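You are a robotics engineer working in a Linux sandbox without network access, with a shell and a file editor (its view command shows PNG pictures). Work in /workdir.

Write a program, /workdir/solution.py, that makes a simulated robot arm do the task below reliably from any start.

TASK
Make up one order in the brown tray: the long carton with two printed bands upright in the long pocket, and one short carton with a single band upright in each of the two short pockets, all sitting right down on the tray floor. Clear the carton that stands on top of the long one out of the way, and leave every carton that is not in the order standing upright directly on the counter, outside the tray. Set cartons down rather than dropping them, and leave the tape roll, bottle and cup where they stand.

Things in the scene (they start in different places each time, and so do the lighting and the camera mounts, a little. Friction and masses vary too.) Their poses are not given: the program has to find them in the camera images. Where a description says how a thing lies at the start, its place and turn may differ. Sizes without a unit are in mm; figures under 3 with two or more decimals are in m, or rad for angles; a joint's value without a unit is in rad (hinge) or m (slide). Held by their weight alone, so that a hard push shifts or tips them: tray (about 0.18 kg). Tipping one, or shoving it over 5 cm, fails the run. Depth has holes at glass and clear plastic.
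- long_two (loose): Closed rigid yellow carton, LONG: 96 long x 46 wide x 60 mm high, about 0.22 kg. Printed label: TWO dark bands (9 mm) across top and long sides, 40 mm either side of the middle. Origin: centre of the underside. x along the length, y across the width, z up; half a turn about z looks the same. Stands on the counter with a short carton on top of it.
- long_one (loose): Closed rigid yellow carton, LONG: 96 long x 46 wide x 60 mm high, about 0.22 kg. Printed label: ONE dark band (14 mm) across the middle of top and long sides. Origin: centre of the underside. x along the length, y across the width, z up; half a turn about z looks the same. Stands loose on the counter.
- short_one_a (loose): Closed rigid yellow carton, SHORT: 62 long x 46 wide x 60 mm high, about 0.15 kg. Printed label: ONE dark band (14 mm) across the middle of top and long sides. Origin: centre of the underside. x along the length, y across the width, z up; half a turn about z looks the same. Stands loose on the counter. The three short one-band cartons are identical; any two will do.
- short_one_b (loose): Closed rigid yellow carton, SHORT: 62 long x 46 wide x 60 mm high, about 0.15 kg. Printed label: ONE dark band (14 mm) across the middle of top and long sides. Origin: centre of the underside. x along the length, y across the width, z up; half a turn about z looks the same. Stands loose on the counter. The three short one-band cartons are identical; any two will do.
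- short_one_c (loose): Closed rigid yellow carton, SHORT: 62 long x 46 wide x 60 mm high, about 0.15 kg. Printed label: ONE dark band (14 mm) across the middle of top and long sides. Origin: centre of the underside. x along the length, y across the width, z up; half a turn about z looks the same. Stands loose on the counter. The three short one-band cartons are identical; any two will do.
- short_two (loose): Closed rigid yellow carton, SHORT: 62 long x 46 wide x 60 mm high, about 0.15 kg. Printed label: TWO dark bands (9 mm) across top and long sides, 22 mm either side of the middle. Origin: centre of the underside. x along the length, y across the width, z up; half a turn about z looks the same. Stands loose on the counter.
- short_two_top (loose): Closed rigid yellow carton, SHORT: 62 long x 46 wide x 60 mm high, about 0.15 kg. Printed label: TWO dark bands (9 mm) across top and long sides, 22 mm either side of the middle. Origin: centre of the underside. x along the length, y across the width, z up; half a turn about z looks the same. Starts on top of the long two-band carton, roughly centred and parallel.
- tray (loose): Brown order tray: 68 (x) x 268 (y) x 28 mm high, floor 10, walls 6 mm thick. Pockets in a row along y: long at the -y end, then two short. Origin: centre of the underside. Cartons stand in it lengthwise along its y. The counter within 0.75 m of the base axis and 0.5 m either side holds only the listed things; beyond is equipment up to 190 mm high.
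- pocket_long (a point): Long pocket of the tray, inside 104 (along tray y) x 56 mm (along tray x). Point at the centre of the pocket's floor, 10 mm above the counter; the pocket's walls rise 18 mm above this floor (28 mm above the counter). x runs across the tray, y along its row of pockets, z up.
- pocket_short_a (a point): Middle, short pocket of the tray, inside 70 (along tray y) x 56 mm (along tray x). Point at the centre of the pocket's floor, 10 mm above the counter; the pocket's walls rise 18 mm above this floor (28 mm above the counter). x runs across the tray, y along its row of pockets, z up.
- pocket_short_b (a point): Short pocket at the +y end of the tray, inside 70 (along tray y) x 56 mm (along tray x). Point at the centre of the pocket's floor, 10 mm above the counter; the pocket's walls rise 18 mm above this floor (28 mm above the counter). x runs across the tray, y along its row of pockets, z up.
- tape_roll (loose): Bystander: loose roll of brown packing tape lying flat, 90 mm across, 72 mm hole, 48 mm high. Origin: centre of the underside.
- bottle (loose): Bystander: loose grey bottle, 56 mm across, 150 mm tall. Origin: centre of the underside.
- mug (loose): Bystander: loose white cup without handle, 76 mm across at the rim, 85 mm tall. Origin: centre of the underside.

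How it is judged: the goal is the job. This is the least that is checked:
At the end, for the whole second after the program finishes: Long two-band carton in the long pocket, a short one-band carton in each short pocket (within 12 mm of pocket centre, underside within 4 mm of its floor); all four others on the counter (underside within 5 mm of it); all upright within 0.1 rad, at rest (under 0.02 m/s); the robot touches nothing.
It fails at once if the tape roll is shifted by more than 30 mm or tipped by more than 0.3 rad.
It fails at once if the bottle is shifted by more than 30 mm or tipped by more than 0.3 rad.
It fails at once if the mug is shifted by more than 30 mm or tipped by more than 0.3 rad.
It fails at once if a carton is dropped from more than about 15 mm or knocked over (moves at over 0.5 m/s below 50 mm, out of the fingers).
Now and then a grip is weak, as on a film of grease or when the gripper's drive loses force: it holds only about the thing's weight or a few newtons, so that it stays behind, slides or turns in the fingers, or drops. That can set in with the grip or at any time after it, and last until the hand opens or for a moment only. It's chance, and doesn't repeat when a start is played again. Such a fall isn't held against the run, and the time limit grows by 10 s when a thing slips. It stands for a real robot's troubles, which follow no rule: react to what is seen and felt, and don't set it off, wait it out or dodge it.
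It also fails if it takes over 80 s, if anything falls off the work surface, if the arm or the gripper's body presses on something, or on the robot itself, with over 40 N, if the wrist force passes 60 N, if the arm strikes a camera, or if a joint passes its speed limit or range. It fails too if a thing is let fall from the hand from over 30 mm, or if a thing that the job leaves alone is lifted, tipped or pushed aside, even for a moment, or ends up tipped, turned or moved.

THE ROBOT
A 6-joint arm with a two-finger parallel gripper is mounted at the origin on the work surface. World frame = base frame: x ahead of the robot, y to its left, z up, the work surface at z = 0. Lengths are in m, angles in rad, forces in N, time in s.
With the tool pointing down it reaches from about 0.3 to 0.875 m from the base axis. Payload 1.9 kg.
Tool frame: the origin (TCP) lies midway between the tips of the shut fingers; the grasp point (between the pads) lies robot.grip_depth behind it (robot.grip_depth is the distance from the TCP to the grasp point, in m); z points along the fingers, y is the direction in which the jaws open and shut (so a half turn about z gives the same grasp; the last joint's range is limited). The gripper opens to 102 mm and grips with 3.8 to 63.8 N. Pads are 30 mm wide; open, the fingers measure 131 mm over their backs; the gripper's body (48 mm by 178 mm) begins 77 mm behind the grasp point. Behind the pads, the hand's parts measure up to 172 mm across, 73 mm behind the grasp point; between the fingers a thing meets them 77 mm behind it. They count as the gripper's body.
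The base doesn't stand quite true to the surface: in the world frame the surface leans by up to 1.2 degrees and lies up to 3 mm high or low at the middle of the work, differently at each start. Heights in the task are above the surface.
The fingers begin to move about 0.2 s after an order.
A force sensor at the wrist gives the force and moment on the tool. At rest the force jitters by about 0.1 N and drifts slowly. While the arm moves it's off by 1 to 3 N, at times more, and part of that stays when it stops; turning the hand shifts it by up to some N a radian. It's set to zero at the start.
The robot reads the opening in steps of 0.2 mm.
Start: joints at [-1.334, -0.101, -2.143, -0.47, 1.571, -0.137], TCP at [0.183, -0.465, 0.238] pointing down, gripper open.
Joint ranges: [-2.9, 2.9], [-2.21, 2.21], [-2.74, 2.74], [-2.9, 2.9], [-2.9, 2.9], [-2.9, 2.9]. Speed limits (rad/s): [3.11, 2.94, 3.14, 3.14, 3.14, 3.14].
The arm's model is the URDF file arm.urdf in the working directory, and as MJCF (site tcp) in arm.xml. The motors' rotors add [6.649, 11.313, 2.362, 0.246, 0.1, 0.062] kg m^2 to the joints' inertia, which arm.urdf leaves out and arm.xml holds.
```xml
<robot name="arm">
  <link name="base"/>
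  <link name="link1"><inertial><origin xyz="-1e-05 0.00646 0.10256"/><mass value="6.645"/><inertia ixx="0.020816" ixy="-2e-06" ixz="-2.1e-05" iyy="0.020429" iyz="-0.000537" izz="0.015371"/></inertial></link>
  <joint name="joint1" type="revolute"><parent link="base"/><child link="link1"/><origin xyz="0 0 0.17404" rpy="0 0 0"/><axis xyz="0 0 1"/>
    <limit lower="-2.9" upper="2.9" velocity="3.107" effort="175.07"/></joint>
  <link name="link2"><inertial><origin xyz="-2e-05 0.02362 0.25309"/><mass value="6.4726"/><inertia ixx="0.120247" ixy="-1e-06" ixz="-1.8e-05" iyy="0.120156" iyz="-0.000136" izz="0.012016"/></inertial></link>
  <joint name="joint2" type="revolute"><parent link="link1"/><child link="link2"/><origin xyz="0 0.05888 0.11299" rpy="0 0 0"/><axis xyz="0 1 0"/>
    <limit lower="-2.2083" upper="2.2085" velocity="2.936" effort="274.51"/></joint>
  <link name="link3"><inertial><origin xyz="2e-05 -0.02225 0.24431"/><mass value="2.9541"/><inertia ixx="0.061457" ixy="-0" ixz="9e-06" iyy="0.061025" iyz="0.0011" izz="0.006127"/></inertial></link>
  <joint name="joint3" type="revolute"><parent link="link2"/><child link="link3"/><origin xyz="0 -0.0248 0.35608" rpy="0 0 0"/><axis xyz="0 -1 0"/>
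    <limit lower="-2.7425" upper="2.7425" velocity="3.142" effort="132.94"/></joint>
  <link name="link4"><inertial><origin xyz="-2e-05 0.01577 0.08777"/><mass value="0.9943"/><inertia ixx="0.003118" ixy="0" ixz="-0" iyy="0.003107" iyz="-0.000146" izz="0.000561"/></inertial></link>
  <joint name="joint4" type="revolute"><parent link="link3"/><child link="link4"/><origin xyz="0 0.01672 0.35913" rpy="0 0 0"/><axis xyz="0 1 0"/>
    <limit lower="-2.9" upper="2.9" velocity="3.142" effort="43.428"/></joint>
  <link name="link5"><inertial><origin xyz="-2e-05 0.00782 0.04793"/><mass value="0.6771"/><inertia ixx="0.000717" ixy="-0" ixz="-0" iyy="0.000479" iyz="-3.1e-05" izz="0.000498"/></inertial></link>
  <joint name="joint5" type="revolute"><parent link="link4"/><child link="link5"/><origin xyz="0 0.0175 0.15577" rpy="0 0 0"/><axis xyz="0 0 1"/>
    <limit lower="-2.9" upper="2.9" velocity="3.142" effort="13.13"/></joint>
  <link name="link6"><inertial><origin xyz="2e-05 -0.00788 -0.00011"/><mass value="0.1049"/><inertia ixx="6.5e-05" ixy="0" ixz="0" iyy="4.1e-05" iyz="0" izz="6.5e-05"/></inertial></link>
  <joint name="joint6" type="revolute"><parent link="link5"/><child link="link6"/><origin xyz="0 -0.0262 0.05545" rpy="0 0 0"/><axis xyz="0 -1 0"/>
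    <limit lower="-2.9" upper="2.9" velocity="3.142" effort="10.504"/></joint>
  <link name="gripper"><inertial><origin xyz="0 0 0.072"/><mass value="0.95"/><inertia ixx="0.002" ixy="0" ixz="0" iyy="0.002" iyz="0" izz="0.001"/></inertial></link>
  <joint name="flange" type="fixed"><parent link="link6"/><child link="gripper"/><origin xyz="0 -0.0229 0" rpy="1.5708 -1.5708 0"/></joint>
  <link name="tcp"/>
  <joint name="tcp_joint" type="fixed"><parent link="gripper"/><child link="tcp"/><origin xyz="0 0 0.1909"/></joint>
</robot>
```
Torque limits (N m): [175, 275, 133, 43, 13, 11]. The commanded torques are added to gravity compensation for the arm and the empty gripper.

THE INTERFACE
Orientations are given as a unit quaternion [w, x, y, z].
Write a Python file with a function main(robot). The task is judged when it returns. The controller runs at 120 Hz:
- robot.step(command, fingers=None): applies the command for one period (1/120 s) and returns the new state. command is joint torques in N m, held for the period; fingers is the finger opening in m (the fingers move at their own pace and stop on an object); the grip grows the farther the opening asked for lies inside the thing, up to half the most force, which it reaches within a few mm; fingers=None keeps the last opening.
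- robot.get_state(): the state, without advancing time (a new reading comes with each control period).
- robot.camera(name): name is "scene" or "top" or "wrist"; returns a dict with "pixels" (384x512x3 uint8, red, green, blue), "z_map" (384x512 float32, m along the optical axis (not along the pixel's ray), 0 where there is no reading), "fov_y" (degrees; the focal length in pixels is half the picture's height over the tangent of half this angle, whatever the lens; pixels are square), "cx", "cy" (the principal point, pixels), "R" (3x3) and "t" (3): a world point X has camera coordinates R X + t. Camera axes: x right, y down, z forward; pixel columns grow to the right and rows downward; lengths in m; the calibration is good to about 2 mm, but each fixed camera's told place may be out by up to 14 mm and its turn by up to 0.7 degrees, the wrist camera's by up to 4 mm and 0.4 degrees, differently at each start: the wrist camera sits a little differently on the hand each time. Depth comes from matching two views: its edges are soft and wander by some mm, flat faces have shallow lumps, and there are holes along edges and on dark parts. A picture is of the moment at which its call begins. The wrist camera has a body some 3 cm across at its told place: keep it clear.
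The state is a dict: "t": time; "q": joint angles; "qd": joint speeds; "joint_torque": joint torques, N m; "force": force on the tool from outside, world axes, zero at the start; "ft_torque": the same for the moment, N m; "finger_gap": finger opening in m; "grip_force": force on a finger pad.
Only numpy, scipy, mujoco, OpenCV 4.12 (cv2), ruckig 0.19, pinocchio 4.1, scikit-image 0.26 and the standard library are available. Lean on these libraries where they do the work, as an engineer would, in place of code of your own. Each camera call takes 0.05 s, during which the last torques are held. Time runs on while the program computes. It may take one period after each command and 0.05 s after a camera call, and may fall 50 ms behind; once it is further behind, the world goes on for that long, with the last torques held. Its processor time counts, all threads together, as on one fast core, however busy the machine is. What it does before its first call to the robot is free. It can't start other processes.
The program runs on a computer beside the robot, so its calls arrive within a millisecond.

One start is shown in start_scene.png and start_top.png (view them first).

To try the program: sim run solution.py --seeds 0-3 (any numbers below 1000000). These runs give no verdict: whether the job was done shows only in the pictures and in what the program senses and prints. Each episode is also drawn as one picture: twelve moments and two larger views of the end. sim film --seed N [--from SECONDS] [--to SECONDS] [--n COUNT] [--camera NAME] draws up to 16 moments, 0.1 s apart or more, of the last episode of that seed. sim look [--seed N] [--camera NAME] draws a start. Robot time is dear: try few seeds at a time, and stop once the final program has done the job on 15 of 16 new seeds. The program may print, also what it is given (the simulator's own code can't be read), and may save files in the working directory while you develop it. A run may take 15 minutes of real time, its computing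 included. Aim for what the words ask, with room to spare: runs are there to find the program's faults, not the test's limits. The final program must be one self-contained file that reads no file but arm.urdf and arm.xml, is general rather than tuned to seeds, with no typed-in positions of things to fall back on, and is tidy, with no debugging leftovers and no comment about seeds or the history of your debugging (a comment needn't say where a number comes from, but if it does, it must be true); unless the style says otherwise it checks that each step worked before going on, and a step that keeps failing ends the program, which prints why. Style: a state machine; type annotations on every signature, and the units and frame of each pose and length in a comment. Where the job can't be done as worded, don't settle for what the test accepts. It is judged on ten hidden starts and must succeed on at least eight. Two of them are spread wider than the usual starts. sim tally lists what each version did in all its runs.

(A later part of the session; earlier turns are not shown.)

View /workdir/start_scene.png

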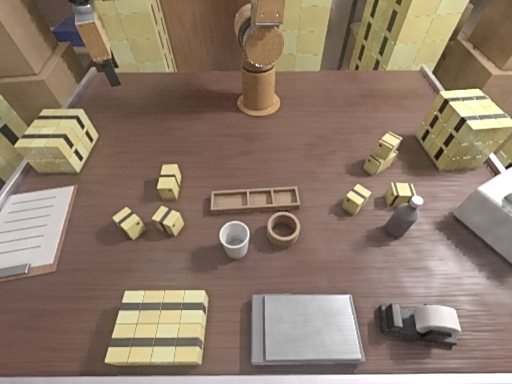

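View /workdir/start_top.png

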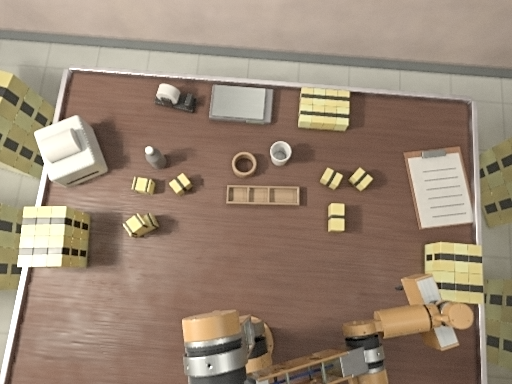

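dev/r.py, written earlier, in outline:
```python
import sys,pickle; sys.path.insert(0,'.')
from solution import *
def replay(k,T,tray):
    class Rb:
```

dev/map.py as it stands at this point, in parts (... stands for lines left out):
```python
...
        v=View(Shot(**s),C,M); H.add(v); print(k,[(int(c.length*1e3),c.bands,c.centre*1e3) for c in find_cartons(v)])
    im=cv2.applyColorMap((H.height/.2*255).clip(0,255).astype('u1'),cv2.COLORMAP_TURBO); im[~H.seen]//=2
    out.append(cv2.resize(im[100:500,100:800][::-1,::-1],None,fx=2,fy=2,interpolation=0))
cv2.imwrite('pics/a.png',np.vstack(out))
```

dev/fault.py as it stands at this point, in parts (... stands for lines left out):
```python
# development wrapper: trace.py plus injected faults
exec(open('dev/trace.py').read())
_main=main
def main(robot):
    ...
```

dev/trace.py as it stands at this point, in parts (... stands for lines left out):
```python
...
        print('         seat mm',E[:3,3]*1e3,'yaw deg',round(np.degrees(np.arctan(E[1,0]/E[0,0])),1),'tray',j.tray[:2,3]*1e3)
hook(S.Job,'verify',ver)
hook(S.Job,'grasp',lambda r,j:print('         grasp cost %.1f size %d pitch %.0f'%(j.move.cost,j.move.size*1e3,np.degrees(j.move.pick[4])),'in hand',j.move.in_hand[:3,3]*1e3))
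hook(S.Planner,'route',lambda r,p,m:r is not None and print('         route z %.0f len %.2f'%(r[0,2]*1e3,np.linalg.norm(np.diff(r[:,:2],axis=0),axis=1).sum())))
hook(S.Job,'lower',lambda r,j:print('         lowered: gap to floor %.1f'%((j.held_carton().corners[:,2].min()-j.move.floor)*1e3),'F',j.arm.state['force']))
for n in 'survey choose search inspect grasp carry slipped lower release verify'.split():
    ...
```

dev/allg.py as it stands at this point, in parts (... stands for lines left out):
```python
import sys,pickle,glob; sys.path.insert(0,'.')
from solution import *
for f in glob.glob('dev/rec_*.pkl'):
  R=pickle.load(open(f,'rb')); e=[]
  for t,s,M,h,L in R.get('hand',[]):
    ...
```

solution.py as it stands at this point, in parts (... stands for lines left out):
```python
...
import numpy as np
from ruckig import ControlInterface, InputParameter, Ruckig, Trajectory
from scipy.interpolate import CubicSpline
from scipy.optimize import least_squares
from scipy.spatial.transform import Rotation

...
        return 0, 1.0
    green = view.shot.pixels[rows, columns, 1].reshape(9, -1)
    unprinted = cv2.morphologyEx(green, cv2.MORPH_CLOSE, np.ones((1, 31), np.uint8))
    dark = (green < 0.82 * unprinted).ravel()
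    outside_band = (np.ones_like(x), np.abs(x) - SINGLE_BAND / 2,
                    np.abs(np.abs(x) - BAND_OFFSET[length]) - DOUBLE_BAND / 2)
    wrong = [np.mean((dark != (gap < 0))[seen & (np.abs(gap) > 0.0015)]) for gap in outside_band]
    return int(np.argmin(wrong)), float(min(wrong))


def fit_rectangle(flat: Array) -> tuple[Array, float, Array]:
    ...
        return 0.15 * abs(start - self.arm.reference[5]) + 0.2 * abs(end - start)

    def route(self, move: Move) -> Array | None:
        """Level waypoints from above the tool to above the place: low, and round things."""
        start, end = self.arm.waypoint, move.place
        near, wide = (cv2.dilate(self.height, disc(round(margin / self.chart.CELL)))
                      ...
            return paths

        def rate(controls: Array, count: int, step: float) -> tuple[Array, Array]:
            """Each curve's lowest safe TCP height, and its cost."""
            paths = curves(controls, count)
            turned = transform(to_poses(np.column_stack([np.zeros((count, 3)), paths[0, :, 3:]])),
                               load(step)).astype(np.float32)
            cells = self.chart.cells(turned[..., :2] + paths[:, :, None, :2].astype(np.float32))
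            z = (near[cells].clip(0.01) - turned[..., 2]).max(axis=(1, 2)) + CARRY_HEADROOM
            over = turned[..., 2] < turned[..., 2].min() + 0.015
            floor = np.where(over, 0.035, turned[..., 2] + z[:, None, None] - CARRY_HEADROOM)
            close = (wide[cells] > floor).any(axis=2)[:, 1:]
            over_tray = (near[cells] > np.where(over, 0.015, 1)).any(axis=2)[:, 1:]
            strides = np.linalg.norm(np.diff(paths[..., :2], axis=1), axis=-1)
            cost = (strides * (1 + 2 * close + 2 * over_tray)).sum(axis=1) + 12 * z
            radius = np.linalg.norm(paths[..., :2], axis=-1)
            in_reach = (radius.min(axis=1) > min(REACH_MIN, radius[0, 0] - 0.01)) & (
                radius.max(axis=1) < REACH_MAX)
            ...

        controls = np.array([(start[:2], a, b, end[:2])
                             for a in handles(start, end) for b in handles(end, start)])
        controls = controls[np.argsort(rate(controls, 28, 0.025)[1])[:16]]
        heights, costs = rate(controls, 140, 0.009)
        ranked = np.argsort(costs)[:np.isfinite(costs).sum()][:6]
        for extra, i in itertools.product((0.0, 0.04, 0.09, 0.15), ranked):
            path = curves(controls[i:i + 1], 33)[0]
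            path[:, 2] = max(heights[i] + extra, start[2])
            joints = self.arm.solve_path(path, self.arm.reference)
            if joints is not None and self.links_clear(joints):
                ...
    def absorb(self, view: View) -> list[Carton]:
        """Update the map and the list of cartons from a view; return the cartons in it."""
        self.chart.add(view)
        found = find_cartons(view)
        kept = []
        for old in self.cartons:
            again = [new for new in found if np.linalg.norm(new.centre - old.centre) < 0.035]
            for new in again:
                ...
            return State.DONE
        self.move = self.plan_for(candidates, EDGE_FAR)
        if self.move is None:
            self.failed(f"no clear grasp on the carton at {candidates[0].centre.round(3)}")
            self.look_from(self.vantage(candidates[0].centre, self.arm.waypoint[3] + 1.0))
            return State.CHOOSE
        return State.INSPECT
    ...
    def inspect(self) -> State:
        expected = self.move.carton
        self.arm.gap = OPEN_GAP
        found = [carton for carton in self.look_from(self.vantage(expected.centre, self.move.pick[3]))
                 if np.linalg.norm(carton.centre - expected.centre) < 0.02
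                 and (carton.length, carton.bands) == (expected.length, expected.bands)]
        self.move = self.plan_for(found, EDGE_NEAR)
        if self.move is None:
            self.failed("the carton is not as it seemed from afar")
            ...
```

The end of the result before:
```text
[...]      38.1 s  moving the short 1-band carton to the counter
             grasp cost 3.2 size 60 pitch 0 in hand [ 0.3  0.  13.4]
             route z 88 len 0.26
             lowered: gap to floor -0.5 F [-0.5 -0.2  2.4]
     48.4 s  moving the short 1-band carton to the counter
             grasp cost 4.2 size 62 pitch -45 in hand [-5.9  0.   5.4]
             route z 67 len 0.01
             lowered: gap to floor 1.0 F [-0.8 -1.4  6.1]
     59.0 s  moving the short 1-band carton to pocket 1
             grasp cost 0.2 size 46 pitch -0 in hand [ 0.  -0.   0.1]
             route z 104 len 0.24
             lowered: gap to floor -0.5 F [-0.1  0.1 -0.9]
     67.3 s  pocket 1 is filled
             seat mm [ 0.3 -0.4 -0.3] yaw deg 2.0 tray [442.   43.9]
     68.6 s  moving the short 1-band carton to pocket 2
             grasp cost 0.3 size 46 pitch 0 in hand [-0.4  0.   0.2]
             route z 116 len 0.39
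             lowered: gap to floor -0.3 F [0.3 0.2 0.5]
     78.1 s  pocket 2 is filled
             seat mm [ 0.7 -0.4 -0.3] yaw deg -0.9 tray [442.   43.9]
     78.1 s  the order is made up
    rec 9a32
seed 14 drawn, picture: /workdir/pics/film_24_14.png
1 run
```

```bash
cd /workdir; python dev/map.py 9a32 | cut -c1-330; cat > dev/x.py <<'E'
import sys; sys.path.insert(0,'dev')
from r import *
R=pickle.load(open('dev/rec_9a32.pkl','rb')); ims=[]
for t,s,C,M in R['views']:
    v=View(Shot(**s),C,M)
    for c in find_cartons(v):
        if c.bands==0:
            r,cc,_,_=v.project(c.centre[None]+UP*.03); print(t,c.centre); im=cv2.copyMakeBorder(s['pixels'],50,50,50,50,0)[r[0]:r[0]+100,cc[0]:cc[0]+100,::-1]; ims.append(cv2.resize(im,(600,600),interpolation=0)); print(s['pixels'][r[0]-15:r[0]+16,cc[0]].T)
j,R=replay('11e1',15.3,(.446,-.061,-.118))
im=cv2.applyColorMap((j.planner().height/.2*255).clip(0,255).astype('u1'),cv2.COLORMAP_TURBO)
print([(c.length,c.bands,c.centre) for c in j.cartons])
ims.append(cv2.resize(im[200:400,120:370][::-1,::-1],None,fx=3,fy=3,interpolation=0)); cv2.imwrite('pics/a.png',np.hstack(ims))
E
python dev/x.py
```

View /workdir/pics/a.png

```text
9a32 [(62, 1, array([ 579.8, -384.6,   29.8])), (96, 1, array([ 483.7, -434.8,   29.8])), (62, 1, array([ 555. , -193.1,   29.9]))]
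9a32 [(62, 1, array([676.6, -96.5,  29.9])), (62, 1, array([ 581.3, -381.7,   29.9])), (62, 2, array([680. ,  98.8,  89.8])), (96, 1, array([ 485.9, -432.2,   29.8])), (62, 1, array([ 555.6, -190.5,   29.6])), (62, 2, array([534.3, 146.2,  30.1]))]
9a32 [(62, 2, array([680.5,  99.9,  89.8])), (62, 1, array([678. , -92.5,  29.6])), (62, 2, array([535.2, 149.4,  30. ])), (62, 1, array([ 555.6, -188.2,   29.8]))]
9a32 [(62, 2, array([533.2, 151.7,  29.8]))]
9a32 [(62, 2, array([533.7, 148.4,  29.8])), (62, 1, array([ 554.2, -189.9,   29.6]))]
9a32 [(62, 0, array([678.3, -93. ,  28.9])), (62, 2, array([534.7, 149.1,  29.8]))]
6.9917 [ 0.678 -0.093  0.029]
[[255 255 255 255 255 255 242 216 213 222 228 228 231 232 229 228 227 226 225 216 201 208 240 255 255 255 255 255 255 255 255]
 [255 255 255 255 255 249 232 205 201 211 217 218 221 222 219 218 217 216 215 205 189 196 228 248 251 252 252 252 251 250 250]
 [195 195 196 198 201 200 189 170 174 190 201 205 211 212 210 209 207 204 199 184 161 160 183 196 193 190 187 186 185 184 183]]
[(0.062, 1, array([ 0.672, -0.115,  0.03 ])), (0.096, 1, array([0.51 , 0.428, 0.03 ])), (0.062, 1, array([0.602, 0.328, 0.03 ])), (0.062, 2, array([0.601, 0.167, 0.03 ])), (0.062, 1, array([0.381, 0.384, 0.03 ])), (0.096, 2, array([ 0.533, -0.473,  0.03 ])), (0.062, 2, array([ 0.38 , -0.411,  0.03 ]))]
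```

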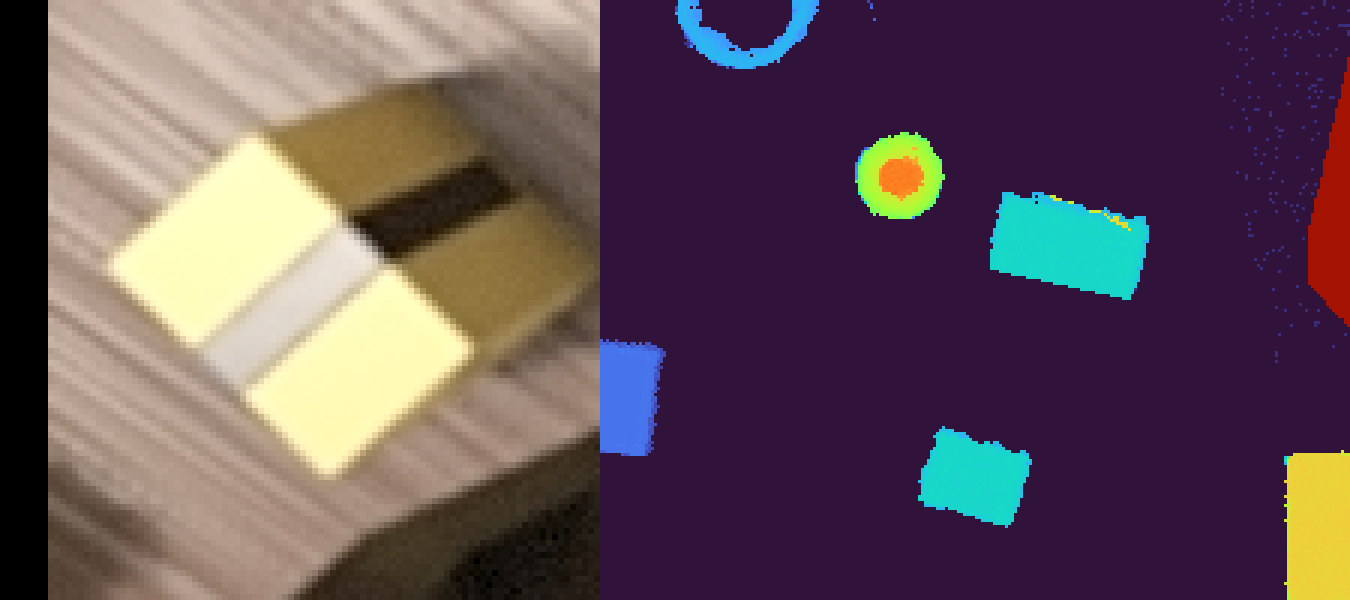

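```bash
cd /workdir; python - <<'E'
exec(open('dev/ed.py').read())
rep("from scipy.optimize","from scipy.ndimage import maximum_filter1d, uniform_filter1d\nfrom scipy.optimize")
rep('''    dark = (green < 0.82 * unprinted).ravel()
''','''    dark = (green < np.where(unprinted < 250, 0.82, 0.93) * unprinted).ravel()   # glare pales bands
''')
rep('''    return int(np.argmin(wrong)), float(min(wrong))
''','''    if np.median(green) >= 250 and np.median(view.shot.pixels[rows, columns, 2]) > 195:
        wrong[0] = 1.0      # so washed out that it cannot be called blank
    return int(np.argmin(wrong)), float(min(wrong))
''')
rep('''        found = find_cartons(view)
        kept = []
''','''        # A blank face just where an upright carton's bands have been read is a trick of the light.
        found = [new for new in find_cartons(view) if new.bands or not any(
            old.pose[2, 2] > 0.9 and np.linalg.norm(new.centre - old.centre) < 0.006
            for old in self.cartons)]
        kept = []
''')
between("        found = [carton for carton in self.look_from(self.vantage(expected","        self.move = self.plan_for(found",'''        pick = self.move.pick
        aside = 0.09 * to_poses(pick)[:3, 1]
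        for shift in (ORIGIN, aside, -aside):           # another angle gets round glare
            found = [carton for carton in self.look_from(self.vantage(expected.centre + shift, pick[3]))
                     if np.linalg.norm(carton.centre - expected.centre) < 0.02
                     and (carton.length, carton.bands) == (expected.length, expected.bands)]
            if found or expected not in self.cartons:
                break
''')
rep('''            self.failed(f"no clear grasp on the carton at {candidates[0].centre.round(3)}")
            self.look_from(self.vantage(candidates[0].centre, self.arm.waypoint[3] + 1.0))''','''            centre = candidates[self.failures % len(candidates)].centre
            self.failed(f"no clear grasp on the carton at {centre.round(3)}; looking again")
            self.look_from(self.vantage(centre, self.arm.waypoint[3] + 1.0))''')
rep('"""Level waypoints from above the tool to above the place: low, and round things."""','"""Waypoints from above the tool to above the place: low, and round things."""')
rep('''"""Each curve's lowest safe TCP height, and its cost."""''','''"""A smooth, safe TCP height along each curve, and each curve's cost."""''')
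rep('''            z = (near[cells].clip(0.01) - turned[..., 2]).max(axis=(1, 2)) + CARRY_HEADROOM
''','''            z = (near[cells].clip(TRAY_TOP) - turned[..., 2]).max(axis=2) + CARRY_HEADROOM
            z[:, 0] = z[:, 0].clip(start[2])
            reach = count // 10
            z = maximum_filter1d(z, 4 * reach + 1, mode="nearest")
            for _ in range(2):
                z = uniform_filter1d(z, 2 * reach + 1, mode="nearest")
''')
rep("z[:, None, None] - CARRY","z[..., None] - CARRY")
rep('''            cost = (strides * (1 + 2 * close + 2 * over_tray)).sum(axis=1) + 12 * z
''','''            cost = ((strides * (1 + 2 * close + 2 * over_tray)).sum(axis=1)
                    + 6 * z.max(axis=1) + 6 * z.mean(axis=1))
''')
rep("rate(controls, 140, 0.009)","rate(controls, 161, 0.009)")
rep("rate(controls, 28, 0.025)","rate(controls, 30, 0.025)")
rep('''            path = curves(controls[i:i + 1], 33)[0]
            path[:, 2] = max(heights[i] + extra, start[2])''','''            path = curves(controls[i:i + 1], 41)[0]
            path[:, 2] = heights[i, ::4] + extra''')
open('solution.py','w').write(s)
t=open('dev/trace.py').read()
t=t.replace("route z %.0f len %.2f'%(r[0,2]*1e3,","route z %s len %.2f'%((r[::10,2]*1e3).round(),")
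open('dev/trace.py','w').write(t)
E
python dev/x.py | head -3 | cut -c1-200; cat > dev/alld.py <<'E'
import sys,pickle,glob,collections; sys.path.insert(0,'.')
from solution import *
for f in sorted(glob.glob('dev/rec_*.pkl')):
  R=pickle.load(open(f,'rb')); seen=[]
  for t,s,C,M in R['views'][:7]:
    for c in find_cartons(View(Shot(**s),C,M)):
      for g in seen:
        if np.linalg.norm(g[0]-c.centre)<.02: g[1].append(('L' if c.length==LONG else 'S')+str(c.bands)); break
      else: seen.append((c.centre,[('L' if c.length==LONG else 'S')+str(c.bands)]))
  print(f,[dict(collections.Counter(g[1])) for g in seen])
E
python dev/alld.py; sed -n '/^class Move/,$p' solution.py; awk 'length>100{print FILENAME": "FNR}' solution.py
```

```text
[(0.062, 1, array([ 0.672, -0.115,  0.03 ])), (0.096, 1, array([0.51 , 0.428, 0.03 ])), (0.062, 1, array([0.602, 0.328, 0.03 ])), (0.062, 2, array([0.601, 0.167, 0.03 ])), (0.062, 1, array([0.381, 0.3
dev/rec_11e1.pkl [{'S2': 3}, {'S1': 2}, {'S2': 3}, {'S1': 2}, {'L1': 2}, {'S1': 1}]
dev/rec_417d.pkl [{'L1': 2}, {'S2': 3}, {'S2': 3}, {'S1': 2}, {'S1': 1}, {'S1': 1}]
dev/rec_5325.pkl [{'S1': 3}, {'S2': 5}, {'S1': 2}, {'S1': 3}, {'S2': 3}, {'L1': 1}]
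dev/rec_9a32.pkl [{'S1': 2}, {'L1': 2}, {'S1': 4}, {'S1': 4}, {'S2': 3}, {'S2': 5}]
class Move:
    """How one carton gets from where it is to where it belongs."""
    carton: Carton
    pocket: int | None      # index into ORDER, or None for a place on the counter
    goal: Array             # the carton's pose at the end
    in_hand: Array          # the carton's pose in the tool frame
    size: float             # m between the pads
    cost: float
    weak: bool = False      # the grip is known to be failing

    @property
    def gap(self) -> float:
        return min(self.size + JAW_SPARE, OPEN_GAP)

    @property
    def pick(self) -> Array:
        return to_waypoint(self.carton.pose @ np.linalg.inv(self.in_hand))

    @property
    def place(self) -> Array:
        return to_waypoint(self.goal @ np.linalg.inv(self.in_hand))

    @property
    def floor(self) -> float:
        """Height of what the carton will stand on."""
        return replace(self.carton, pose=self.goal).corners[:, 2].min()

    def divert(self, xy: Array, held: Array) -> None:
        """Make the goal a place on the counter, keeping the heading of the held carton's pose."""
        turn = held[:3, :3] @ self.goal[:3, :3].T
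        yaw = np.arctan2(turn[1, 0] - turn[0, 1], turn[0, 0] + turn[1, 1])
        standing = make_pose(self.goal[:3, :3], UP * (self.goal[2, 3] - self.floor))
        self.goal, self.pocket = level_pose(np.append(xy, 0), yaw) @ standing, None


def grasps(carton: Carton, axis: int) -> tuple[Array, Array]:
    """Tool poses with the jaws along one of the carton's axes, and a cost for each."""
    poses, costs = [], []
    sideways = (0.0, -0.015, 0.015) if carton.length == LONG and axis else (0.0, -0.007, 0.007)
    for sign in (1, -1):
        jaws = sign * carton.pose[:3, axis]
        down = unit(jaws * jaws[2] - UP)
        ahead = np.cross(jaws, down)
        for pitch in np.radians([0, 12, -12, 24, -24, 35, -35, 45, -45]):
            fingers = np.cos(pitch) * down + np.sin(pitch) * ahead
            rotation = np.column_stack([np.cross(jaws, fingers), jaws, fingers])
            for up, shift in itertools.product((0.0, 0.007, 0.013), sideways):
                poses.append(make_pose(rotation, carton.centre - up * down + shift * ahead))
                costs.append(2.5 * abs(pitch) + 60 * up + 70 * abs(shift) + 1.5 * (axis != 1))
    return np.array(poses), np.array(costs)


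class Planner:
    """Chooses grasps, places and routes that keep the hand and its load clear of everything."""

    def __init__(self, arm: Arm, chart: HeightMap, height: Array, camera: Array) -> None:
        self.arm, self.chart = arm, chart
        self.height = height        # the height map without the carton to be moved
        self.camera = camera        # camera position in the tool frame

    def free_spot(self, near: Array, keep_off: list[Array]) -> Array | None:
        """The xy of a roomy place on the counter, close to near and away from keep_off."""
        xy = self.chart.xy[::5, ::5]
        room = self.chart.distance_to((self.height > 0.012) | ~self.chart.seen)[::5, ::5]
        radius = np.linalg.norm(xy, axis=-1)
        cost = np.linalg.norm(xy - near[:2], axis=-1) + 8 * np.maximum(0.11 - room, 0)
        for point in keep_off:
            cost += 3 * np.maximum(0.17 - np.linalg.norm(xy - point[:2], axis=-1), 0)
        usable = (room > 0.07) & in_area(xy, 0.06) & (radius > REACH_MIN + 0.06)
        return xy[usable][cost[usable].argmin()] if usable.any() else None

    def places(self, carton: Carton, rotation: Array, keep_off: list[Array]) -> list[Array]:
        """Poses on a free spot for the carton lying flat with this rotation, at six headings."""
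        spot = self.free_spot(carton.centre, keep_off)
        if spot is None:
            return []
        centre = np.append(spot, np.abs(rotation[2]) @ carton.size / 2)
        return [level_pose(centre, turn) @ make_pose(rotation, ORIGIN)
                for turn in np.arange(6) * np.pi / 3]

    def best_move(self, carton: Carton, goals: list[Array], pocket: int | None) -> Move | None:
        """The cheapest reachable grasp that suits both the carton's place and one of the goals."""
        options = []
        for axis, size in enumerate(carton.size):
            if abs(carton.pose[2, axis]) > 0.72 or (size == LONG and carton.pose[2, 2] > 0.9):
                continue
            picks, costs = grasps(carton, axis)
            hand = hand_points(min(size + JAW_SPARE, OPEN_GAP), self.camera, 0.009)
            gaps = self.chart.clearance(self.height, transform(picks, hand))
            usable = gaps >= GRASP_CLEARANCE
            picks, costs, gaps = picks[usable], costs[usable], gaps[usable]
            in_hand = np.linalg.inv(picks) @ carton.pose
            for goal in goals:
                places = goal @ np.linalg.inv(in_hand)
                usable = np.flatnonzero((places[:, 2, 2] < -np.cos(0.9))
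                                        & (np.abs(places[:, 2, 1]) < 0.3))
                if not len(usable):
                    continue
                least = np.minimum(gaps[usable], self.chart.clearance(
                    self.height, transform(places[usable], hand)))
                for i, gap in zip(usable, least):
                    if gap >= GRASP_CLEARANCE:
                        cost = (costs[i] + 350 * max(0.012 - gap, 0) + 1 + places[i, 2, 2]
                                + self.turning_cost(picks[i], places[i]))
                        options.append(Move(carton, pocket, goal, in_hand[i], size, cost))
        for move in sorted(options, key=lambda option: option.cost)[:200]:
            ends = (move.pick, move.place)
            above = (np.array([*end[:2], TRAVEL_Z, *end[3:]]) for end in ends)
            joints = [self.arm.joints_for(waypoint) for waypoint in (*ends, *above)]
            if all(q is not None for q in joints) and self.links_clear(joints):
                return move
        return None

    def links_clear(self, joints: list[Array] | Array) -> bool:
        """Whether the wrist and forearm, which dip when the hand tilts, stay off everything."""
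        points = np.vstack([self.arm.link_points(q) for q in joints])
        low = points[points[:, 2] < EQUIPMENT_HEIGHT + LINK_RADIUS - 0.015] - UP * LINK_RADIUS
        return not len(low) or (low[:, 2].min() > 0.02
                                and self.chart.clearance(self.height, low) > LINK_RADIUS + 0.01)

    def turning_cost(self, pick: Array, place: Array) -> float:
        """A small cost for the last joint's turns to pick and on to place (tool poses)."""
        start, end = (wrap(heading(pose[:3, 3]) - heading(pose[:3, 0])) for pose in (pick, place))
        return 0.15 * abs(start - self.arm.reference[5]) + 0.2 * abs(end - start)

    def route(self, move: Move) -> Array | None:
        """Waypoints from above the tool to above the place: low, and round things."""
        start, end = self.arm.waypoint, move.place
        near, wide = (cv2.dilate(self.height, disc(round(margin / self.chart.CELL)))
                      for margin in (CARRY_CLEARANCE, 0.024))

        def load(step: float) -> Array:
            return np.vstack([transform(move.in_hand, move.carton.outline(step)),
                              hand_points(move.size, self.camera, step)])

        def curves(controls: Array, count: int) -> Array:
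            s = np.linspace(0, 1, count)[:, None]
            weights = np.hstack([(1 - s) ** 3, 3 * s * (1 - s) ** 2, 3 * s * s * (1 - s), s ** 3])
            paths = np.zeros((len(controls), count, 6))
            paths[..., :2] = weights @ controls
            paths[..., 3:] = start[3:] + ease(s, 0.0, 0.92) * (end[3:] - start[3:])
            return paths

        def rate(controls: Array, count: int, step: float) -> tuple[Array, Array]:
            """A smooth, safe TCP height along each curve, and each curve's cost."""
            paths = curves(controls, count)
            turned = transform(to_poses(np.column_stack([np.zeros((count, 3)), paths[0, :, 3:]])),
                               load(step)).astype(np.float32)
            cells = self.chart.cells(turned[..., :2] + paths[:, :, None, :2].astype(np.float32))
            z = (near[cells].clip(TRAY_TOP) - turned[..., 2]).max(axis=2) + CARRY_HEADROOM
            z[:, 0] = z[:, 0].clip(start[2])
            reach = count // 10
            z = maximum_filter1d(z, 4 * reach + 1, mode="nearest")
            for _ in range(2):
                z = uniform_filter1d(z, 2 * reach + 1, mode="nearest")
            over = turned[..., 2] < turned[..., 2].min() + 0.015
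            floor = np.where(over, 0.035, turned[..., 2] + z[..., None] - CARRY_HEADROOM)
            close = (wide[cells] > floor).any(axis=2)[:, 1:]
            over_tray = (near[cells] > np.where(over, 0.015, 1)).any(axis=2)[:, 1:]
            strides = np.linalg.norm(np.diff(paths[..., :2], axis=1), axis=-1)
            cost = ((strides * (1 + 2 * close + 2 * over_tray)).sum(axis=1)
                    + 6 * z.max(axis=1) + 6 * z.mean(axis=1))
            radius = np.linalg.norm(paths[..., :2], axis=-1)
            in_reach = (radius.min(axis=1) > min(REACH_MIN, radius[0, 0] - 0.01)) & (
                radius.max(axis=1) < REACH_MAX)
            return z, np.where(in_reach, cost, np.inf)

        def handles(waypoint: Array, other: Array) -> list[Array]:
            angles = waypoint[3] + np.arange(8) * np.pi / 4
            fan = np.column_stack([np.cos(angles), np.sin(angles)])
            return [(2 * waypoint[:2] + other[:2]) / 3,
                    *(waypoint[:2] + 0.11 * fan), *(waypoint[:2] + 0.26 * fan)]

        controls = np.array([(start[:2], a, b, end[:2])
                             for a in handles(start, end) for b in handles(end, start)])
        controls = controls[np.argsort(rate(controls, 30, 0.025)[1])[:16]]
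        heights, costs = rate(controls, 161, 0.009)
        ranked = np.argsort(costs)[:np.isfinite(costs).sum()][:6]
        for extra, i in itertools.product((0.0, 0.04, 0.09, 0.15), ranked):
            path = curves(controls[i:i + 1], 41)[0]
            path[:, 2] = heights[i, ::4] + extra
            joints = self.arm.solve_path(path, self.arm.reference)
            if joints is not None and self.links_clear(joints):
                return path
        return None


# ----------------------------------------------------------------------------- state machine

class State(Enum):
    SURVEY = auto()     # find everything and calibrate the camera
    CHOOSE = auto()     # decide what is still to do
    SEARCH = auto()     # look for a carton that is not accounted for
    INSPECT = auto()    # measure the chosen carton from close by
    GRASP = auto()
    CARRY = auto()
    SLIPPED = auto()    # the carton moved in the hand, or left it
    LOWER = auto()
    RELEASE = auto()
    VERIFY = auto()     # look at what the move left behind
    DONE = auto()


class Job:
    """Each state is a method that does one step, checks it and names the next state."""

    def __init__(self, robot: Any) -> None:
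        self.chart = HeightMap()
        self.robot = robot
        self.arm = Arm(robot)
        picture = robot.camera("wrist")
        camera = np.linalg.inv(make_pose(picture["R"], picture["t"]))       # base frame
        self.mount = np.linalg.inv(self.arm.tool) @ camera      # camera pose in the tool frame
        self.cartons: list[Carton] = []
        self.tray = np.eye(4)                   # tray pose, set by the survey
        self.leads: list[Array] = []            # waypoints from which a missing carton may show
        self.pocket: int | None = None          # the pocket being filled, if any
        self.move: Move | None = None
        self.last_check = 0.0                   # s, when the grip was last looked at
        self.failures = 0

    def run(self) -> None:
        steps = {State.SURVEY: self.survey, State.CHOOSE: self.choose, State.SEARCH: self.search,
                 State.INSPECT: self.inspect, State.GRASP: self.grasp, State.CARRY: self.carry,
                 State.SLIPPED: self.slipped, State.LOWER: self.lower,
                 State.RELEASE: self.release, State.VERIFY: self.verify}
        state = State.SURVEY
        while state is not State.DONE:
            state = steps[state]()
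            if self.failures > MAX_FAILURES and state in (State.SURVEY, State.CHOOSE):
                raise GiveUp(f"{self.failures} steps have failed, as listed above")
        self.say("the order is made up")

    def say(self, message: str) -> None:
        print(f"{self.arm.state['t']:5.1f} s  {message}")

    def failed(self, reason: str) -> None:
        self.failures += 1
        self.say(reason)

    # Looking.

    def shoot(self) -> Shot:
        tool = self.arm.tool_in_base(self.robot.get_state()["q"])
        picture = self.robot.camera("wrist")
        depth = picture["z_map"].astype(np.float32)
        depth = np.where(depth > 0, depth, cv2.medianBlur(depth, 5))
        focal = depth.shape[0] / 2 / np.tan(np.radians(picture["fov_y"]) / 2)
        return Shot(picture["pixels"], depth, focal, np.array([picture["cx"], picture["cy"]]), tool)

    def shoot_from(self, waypoint: Array) -> Shot:
        self.arm.travel(waypoint)
        self.arm.hold(0.08)
        return self.shoot()

    def view_of(self, shot: Shot) -> View:
        return View(shot, self.arm.counter, self.mount)

    def look_from(self, waypoint: Array) -> list[Carton]:
        return self.absorb(self.view_of(self.shoot_from(waypoint)))

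    def vantage(self, point: Array, yaw: float, z: float = TRAVEL_Z) -> Array:
        """A reachable waypoint with the camera about over a point, turned to yaw if it can be."""
        for turn in (0, np.pi, np.pi / 2, -np.pi / 2):
            pose = level_pose(np.array([point[0], point[1], z]), yaw + turn)
            waypoint = to_waypoint(pose @ make_pose(DOWN, np.array([-0.03, 0, 0])))
            radius = np.hypot(*waypoint[:2])
            waypoint[:2] *= np.clip(radius, REACH_MIN + 0.02, REACH_MAX - 0.04) / radius
            if self.arm.joints_for(waypoint) is not None:
                return waypoint
        raise GiveUp(f"the camera cannot be brought over {point[:2].round(3)}")

    def absorb(self, view: View) -> list[Carton]:
        """Update the map and the list of cartons from a view; return the cartons in it."""
        self.chart.add(view)
        # A blank face just where an upright carton's bands have been read is a trick of the light.
        found = [new for new in find_cartons(view) if new.bands or not any(
< truncated lines 283-345 >
...on.upright_at(TRAY_FLOOR)
                and np.linalg.norm(carton.centre - self.pocket_pose(pocket)[:3, 3]) < 0.009)

    def planner(self, lifted: Carton | None = None, edge: float = EDGE_NEAR) -> Planner:
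        """A planner for the counter as last seen, less a carton that is about to be lifted."""
        height = self.chart.height if lifted is None else self.chart.without(lifted, edge)
        x, y = TRAY_HALF + TRAY_WALL / 2
        solids = [transform(self.tray, rectangle((-x, x), (-y, y), TRAY_TOP, 1.0))]
        solids += [carton.corners for carton in self.cartons if carton is not lifted]
        return Planner(self.arm, self.chart, self.chart.with_solids(height, solids),
                       self.mount[:3, 3])

    def plan(self, carton: Carton, pocket: int | None, edge: float) -> Move | None:
        """A move into a pocket, or with pocket None to a free place on the counter."""
        planner = self.planner(carton, edge)
        if pocket is not None:
            goals = [self.pocket_pose(pocket) @ level_pose(ORIGIN, turn) for turn in (0, np.pi)]
            return planner.best_move(carton, goals, pocket)
        pockets = [self.pocket_pose(i)[:3, 3] for i in range(len(ORDER))]
        upright = level_pose(ORIGIN, heading(carton.pose[:3, 0]))[:3, :3]
        top_axis = np.abs(carton.pose[2, :3]).argmax()
        if top_axis == 2:
            goals = planner.places(carton, upright, pockets + [carton.centre])
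            return planner.best_move(carton, goals, None)
        move = planner.best_move(carton, planner.places(carton, upright, pockets), None)
        if move is not None:
            return move
        # No room to tilt the hand here: first take the toppled carton, as it lies, to where there is.
        up = carton.pose[:3, top_axis] * np.sign(carton.pose[2, top_axis])
        lying = Rotation.align_vectors([UP], [up])[0].as_matrix() @ carton.pose[:3, :3]
        keep_off = pockets + [carton.centre]
        standing = planner.places(carton, upright, keep_off)
        goals = [goal for goal in planner.places(carton, lying, keep_off)
                 if planner.best_move(replace(carton, pose=goal), standing, None)]
        return planner.best_move(carton, goals, None)

    def plan_for(self, candidates: list[Carton], edge: float) -> Move | None:
        """The best move of any of the cartons to the chosen pocket, or else to open ground."""
        for target in dict.fromkeys((self.pocket, None)):
            moves = [move for carton in candidates if (move := self.plan(carton, target, edge))]
            if moves:
                return min(moves, key=lambda move: move.cost - 5 * move.carton.disturbed
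                           + 2 * np.linalg.norm(move.goal[:3, 3] - move.carton.centre))
        return None

    # Feeling.

    def bump_alarm(self, limit: float = BUMP_FORCE) -> Callable[[], bool]:
        rest = self.arm.resting_force()
        return lambda: bool(np.linalg.norm(self.arm.state["force"] - rest) > limit)

    def holding(self) -> bool:
        return abs(self.arm.state["finger_gap"] - self.move.size) < 0.006

    def seen_in_hand(self) -> Array | None:
        """The carton's pose in the tool frame as the camera sees it now."""
        self.last_check = self.arm.state["t"]
        return measure_grip(self.shoot(), self.mount, self.move.carton, self.move.in_hand)

    def grip_failing(self) -> bool:
        """Feel the grip every period, and look at it a few times a second."""
        if not self.holding():
            return True
        if self.move.weak:
            return False
        if self.arm.state["grip_force"] < WEAK_GRIP:
            return True
        if self.arm.state["t"] < self.last_check + 0.2:
            return False
        seen = self.seen_in_hand()
        if seen is None:
            return False
        change = np.linalg.inv(self.move.in_hand) @ seen
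        return bool(np.linalg.norm(change[:3, 3]) > SLIP_SHIFT
                    or Rotation.from_matrix(change[:3, :3]).magnitude() > SLIP_TURN)

    def still_held(self) -> bool:
        """Whether the carton is in the hand; if so, bring its pose there up to date."""
        seen = self.seen_in_hand() if self.holding() else None
        if seen is not None:
            self.move.in_hand = seen
        return self.holding()

    def held_carton(self) -> Carton:
        return replace(self.move.carton, pose=self.arm.tool @ self.move.in_hand)

    # States.

    def survey(self) -> State:
        shots = [self.shoot_from(waypoint) for waypoint in self.survey_waypoints()]
        floor = np.vstack([counter_points(self.view_of(shot)) for shot in shots])
        self.arm.counter = self.arm.counter @ counter_frame(*fit_plane(floor, 0.004))
        views = [self.view_of(shot) for shot in shots]
        tray = find_tray(np.vstack([wall_points(view) for view in views]))
        if tray is None:
            self.failed("the tray was not found")
            return State.SURVEY
        # Two close views of the tray, with the hand turned far round between them.
        for turn in (0.0, -2.55):
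            waypoint = self.vantage(tray[:3, 3], heading(tray[:3, 3]) + turn, TRAY_VIEW_Z)
            views.append(self.view_of(self.shoot_from(waypoint)))
        marks = [[carton.centre for carton in find_cartons(view)] for view in views]
        for view, points in zip(views[-2:], marks[-2:]):
            pose, share = refine_tray(wall_points(view), tray)
            if share < 0.8:
                self.failed("the tray could not be measured")
                return State.SURVEY
            points += [pose[:3, 3] + pose[:3, 1] * y + UP * TRAY_TOP for y, _, _ in ORDER]
        self.arm.counter, self.mount = calibrate(views, marks, self.arm.counter, self.mount)
        views = [self.view_of(view.shot) for view in views]
        for view in views:
            self.absorb(view)
            self.arm.hold(0.03)
        for carton in self.cartons:
            carton.disturbed = False
        points = np.vstack([wall_points(view) for view in views[-2:]])
        self.tray = max((refine_tray(points, tray @ level_pose(ORIGIN, turn))
                         for turn in (0, np.pi)), key=lambda fit: fit[1])[0]
        self.say(f"found the tray and {len(self.cartons)} cartons")
        return State.CHOOSE

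    def choose(self) -> State:
        kinds = [(carton.length, carton.bands) for carton in self.cartons]
        covered = (LONG, 2) not in kinds and any(
            carton.corners[:, 2].min() > HEIGHT - 0.02 for carton in self.cartons)
        if len(self.cartons) + covered < CARTON_COUNT:
            return State.SEARCH
        pockets = range(len(ORDER))
        loose = [c for c in self.cartons if not any(self.fills(c, pocket) for pocket in pockets)]
        empty = [p for p in pockets if not any(self.fills(carton, p) for carton in self.cartons)]
        astray = [carton for carton in loose if not carton.upright_at(0.0)]
        if astray:
            candidates, self.pocket = [max(astray, key=lambda carton: carton.centre[2])], None
            if not candidates[0].top_known and not self.find_top(candidates[0]):
                self.failed("cannot see which way up a toppled carton is")
        elif empty:
            self.pocket = empty[0]
            candidates = [c for c in loose if (c.length, c.bands) == ORDER[self.pocket][1:]]
            if not candidates:
                return State.SEARCH
        else:
            return State.DONE
        self.move = self.plan_for(candidates, EDGE_FAR)
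        if self.move is None:
            centre = candidates[self.failures % len(candidates)].centre
            self.failed(f"no clear grasp on the carton at {centre.round(3)}; looking again")
            self.look_from(self.vantage(centre, self.arm.waypoint[3] + 1.0))
            return State.CHOOSE
        return State.INSPECT

    def search(self) -> State:
        if self.leads:
            self.look_from(self.leads.pop())
        else:
            self.failed("a carton is missing")
            self.arm.gap = OPEN_GAP
            self.leads = self.survey_waypoints() + [
                self.vantage(np.array([0.4 * np.cos(a), 0.4 * np.sin(a)]), a, SURVEY_Z)
                for a in (1.0, 0.0, -1.0)]
            self.leads.reverse()
        return State.CHOOSE

    def inspect(self) -> State:
        expected = self.move.carton
        self.arm.gap = OPEN_GAP
        pick = self.move.pick
        aside = 0.09 * to_poses(pick)[:3, 1]
        for shift in (ORIGIN, aside, -aside):           # another angle gets round glare
            found = [carton for carton in self.look_from(self.vantage(expected.centre + shift, pick[3]))
                     if np.linalg.norm(carton.centre - expected.centre) < 0.02
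                     and (carton.length, carton.bands) == (expected.length, expected.bands)]
            if found or expected not in self.cartons:
                break
        self.move = self.plan_for(found, EDGE_NEAR)
        if self.move is None:
            self.failed("the carton is not as it seemed from afar")
            return State.CHOOSE
        carton, pocket = self.move.carton, self.move.pocket
        self.say(f"moving the {'long' if carton.length == LONG else 'short'} {carton.bands}-band "
                 f"carton to {'the counter' if pocket is None else f'pocket {pocket}'}")
        return State.GRASP

    def grasp(self) -> State:
        arm, move = self.arm, self.move
        arm.gap = move.gap
        pick, jaws = move.pick, to_poses(move.pick)[:3, 1]
        back = unit(UP - jaws * jaws[2])                # upwards, in the plane of the pads
        hover = pick + np.append(0.05 * back, np.zeros(3))
        above = np.array([*hover[:2], TRAVEL_Z, *hover[3:]])
        arm.travel(above)
        alarm = self.bump_alarm()
        self.leads = [self.vantage(move.carton.centre, pick[3])]
        if abs(jaws[2]) > 0.05 and not arm.line(hover, alarm=alarm):
            self.failed("the hand touched something on the way down")
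            return State.RELEASE
        if not arm.line(pick, 0.3, 1.2, alarm):
            self.failed("the hand touched something on the way down")
            return State.RELEASE
        arm.gap = move.size - SQUEEZE
        firm = arm.hold(0.6, lambda: self.holding() and arm.state["grip_force"] > FIRM_GRIP)
        if not (firm and self.still_held()):
            self.failed("the fingers did not get a firm hold")
            return State.RELEASE
        self.chart.height = self.chart.without(move.carton, EDGE_NEAR)
        self.cartons.remove(move.carton)
        return State.CARRY

    def carry(self) -> State:
        arm = self.arm
        path = self.planner().route(self.move)
        if path is None:
            raise GiveUp("there is no clear route for the carton")
        bumped = self.bump_alarm()

        def alarm() -> bool:
            return bumped() or self.grip_failing()

        if arm.line(path[0], 0.2, 1.0, alarm) and arm.follow(path, 0.35, 1.0, alarm):
            return State.LOWER
        return State.SLIPPED

    def slipped(self) -> State:
        """Set the carton down at once to grip it afresh if there is room below, or carry on."""
        move = self.move
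        if not self.still_held():
            self.failed("the carton fell from the hand")
            return State.RELEASE
        self.failed("the carton is slipping, or met something")
        held = self.held_carton()
        if np.linalg.norm(held.centre[:2] - move.carton.centre[:2]) < 0.008:
            move.goal, move.pocket = move.carton.pose, None
        elif self.planner().height[self.chart.footprint(held, 0.004)].max() < 0.012:
            move.divert(held.centre[:2], held.pose)
        elif self.failures <= MAX_FAILURES:
            move.weak = True
            return State.CARRY
        else:
            raise GiveUp("the carry keeps failing and there is no room to set the carton down")
        return State.LOWER

    def lower(self) -> State:
        arm, move = self.arm, self.move
        if not self.still_held():
            self.failed("the carton fell from the hand")
            return State.RELEASE
        place = to_waypoint(move.goal @ np.linalg.inv(move.in_hand), arm.waypoint[3])
        arm.line(np.array([*place[:2], max(arm.waypoint[2], place[2]), *place[3:]]), 0.1, 1.0)
        rim = 0.0 if move.pocket is None else TRAY_TOP - TRAY_FLOOR
        stages = ((rim + 0.005, 0.15, BUMP_FORCE), (0.004, 0.04, 2 * TOUCH_FORCE),
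                  (-0.003, 0.012, TOUCH_FORCE))         # m above the place, m/s, N
        for above, speed, force in stages:
            if arm.waypoint[2] > place[2] + above + 0.002 and not arm.rise_to(
                    place[2] + above, speed, 0.8, self.bump_alarm(force)):
                arm.relax()
                break
        if not self.still_held() or self.held_carton().corners[:, 2].min() < move.floor + 0.006:
            return State.RELEASE
        self.failed("the carton came to rest too high")
        held = self.held_carton()
        spot = self.planner().free_spot(held.centre, [])
        if spot is None or self.failures > MAX_FAILURES:
            return State.RELEASE
        move.divert(spot, held.pose)
        return State.CARRY

    def release(self) -> State:
        arm = self.arm
        arm.gap = self.move.gap
        if not arm.hold(1.5, lambda: arm.state["finger_gap"] > arm.gap - 0.003):
            raise GiveUp("the fingers do not open")
        arm.rise_to(max(TRAVEL_Z, arm.waypoint[2]))
        return State.VERIFY

    def verify(self) -> State:
        move, here = self.move, self.arm.waypoint
        self.arm.gap = OPEN_GAP
        view = self.view_of(self.shoot_from(self.vantage(here, here[3])))
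        found = self.absorb(view)
        if move.pocket is not None and any(self.fills(carton, move.pocket) for carton in found):
            self.say(f"pocket {move.pocket} is filled")
            self.track_tray(view)
            return State.CHOOSE
        if move.pocket is not None:
            self.failed(f"pocket {move.pocket} is not filled")
        if not any(np.linalg.norm(carton.centre - move.goal[:3, 3]) < 0.02 for carton in found):
            self.leads.append(self.vantage(here, here[3] + np.pi / 2, SURVEY_Z))
        if (np.abs((here[:2] - self.tray[:2, 3]) @ self.tray[:2, :2]) < TRAY_HALF + 0.08).all():
            view = self.view_of(self.shoot_from(
                self.vantage(self.tray[:3, 3], heading(self.tray[:3, 0]), TRAY_VIEW_Z)))
            self.absorb(view)
            if not self.track_tray(view):
                self.say("the tray is partly hidden; keeping its last pose")
        return State.CHOOSE


def main(robot: Any) -> None:
    job = Job(robot)
    try:
        job.run()
    except GiveUp as reason:
        job.say(f"giving up: {reason}")
    job.arm.hold(0.2)
solution.py: 504
solution.py: 1066
solution.py: 1069
solution.py: 1131
solution.py: 1272
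```

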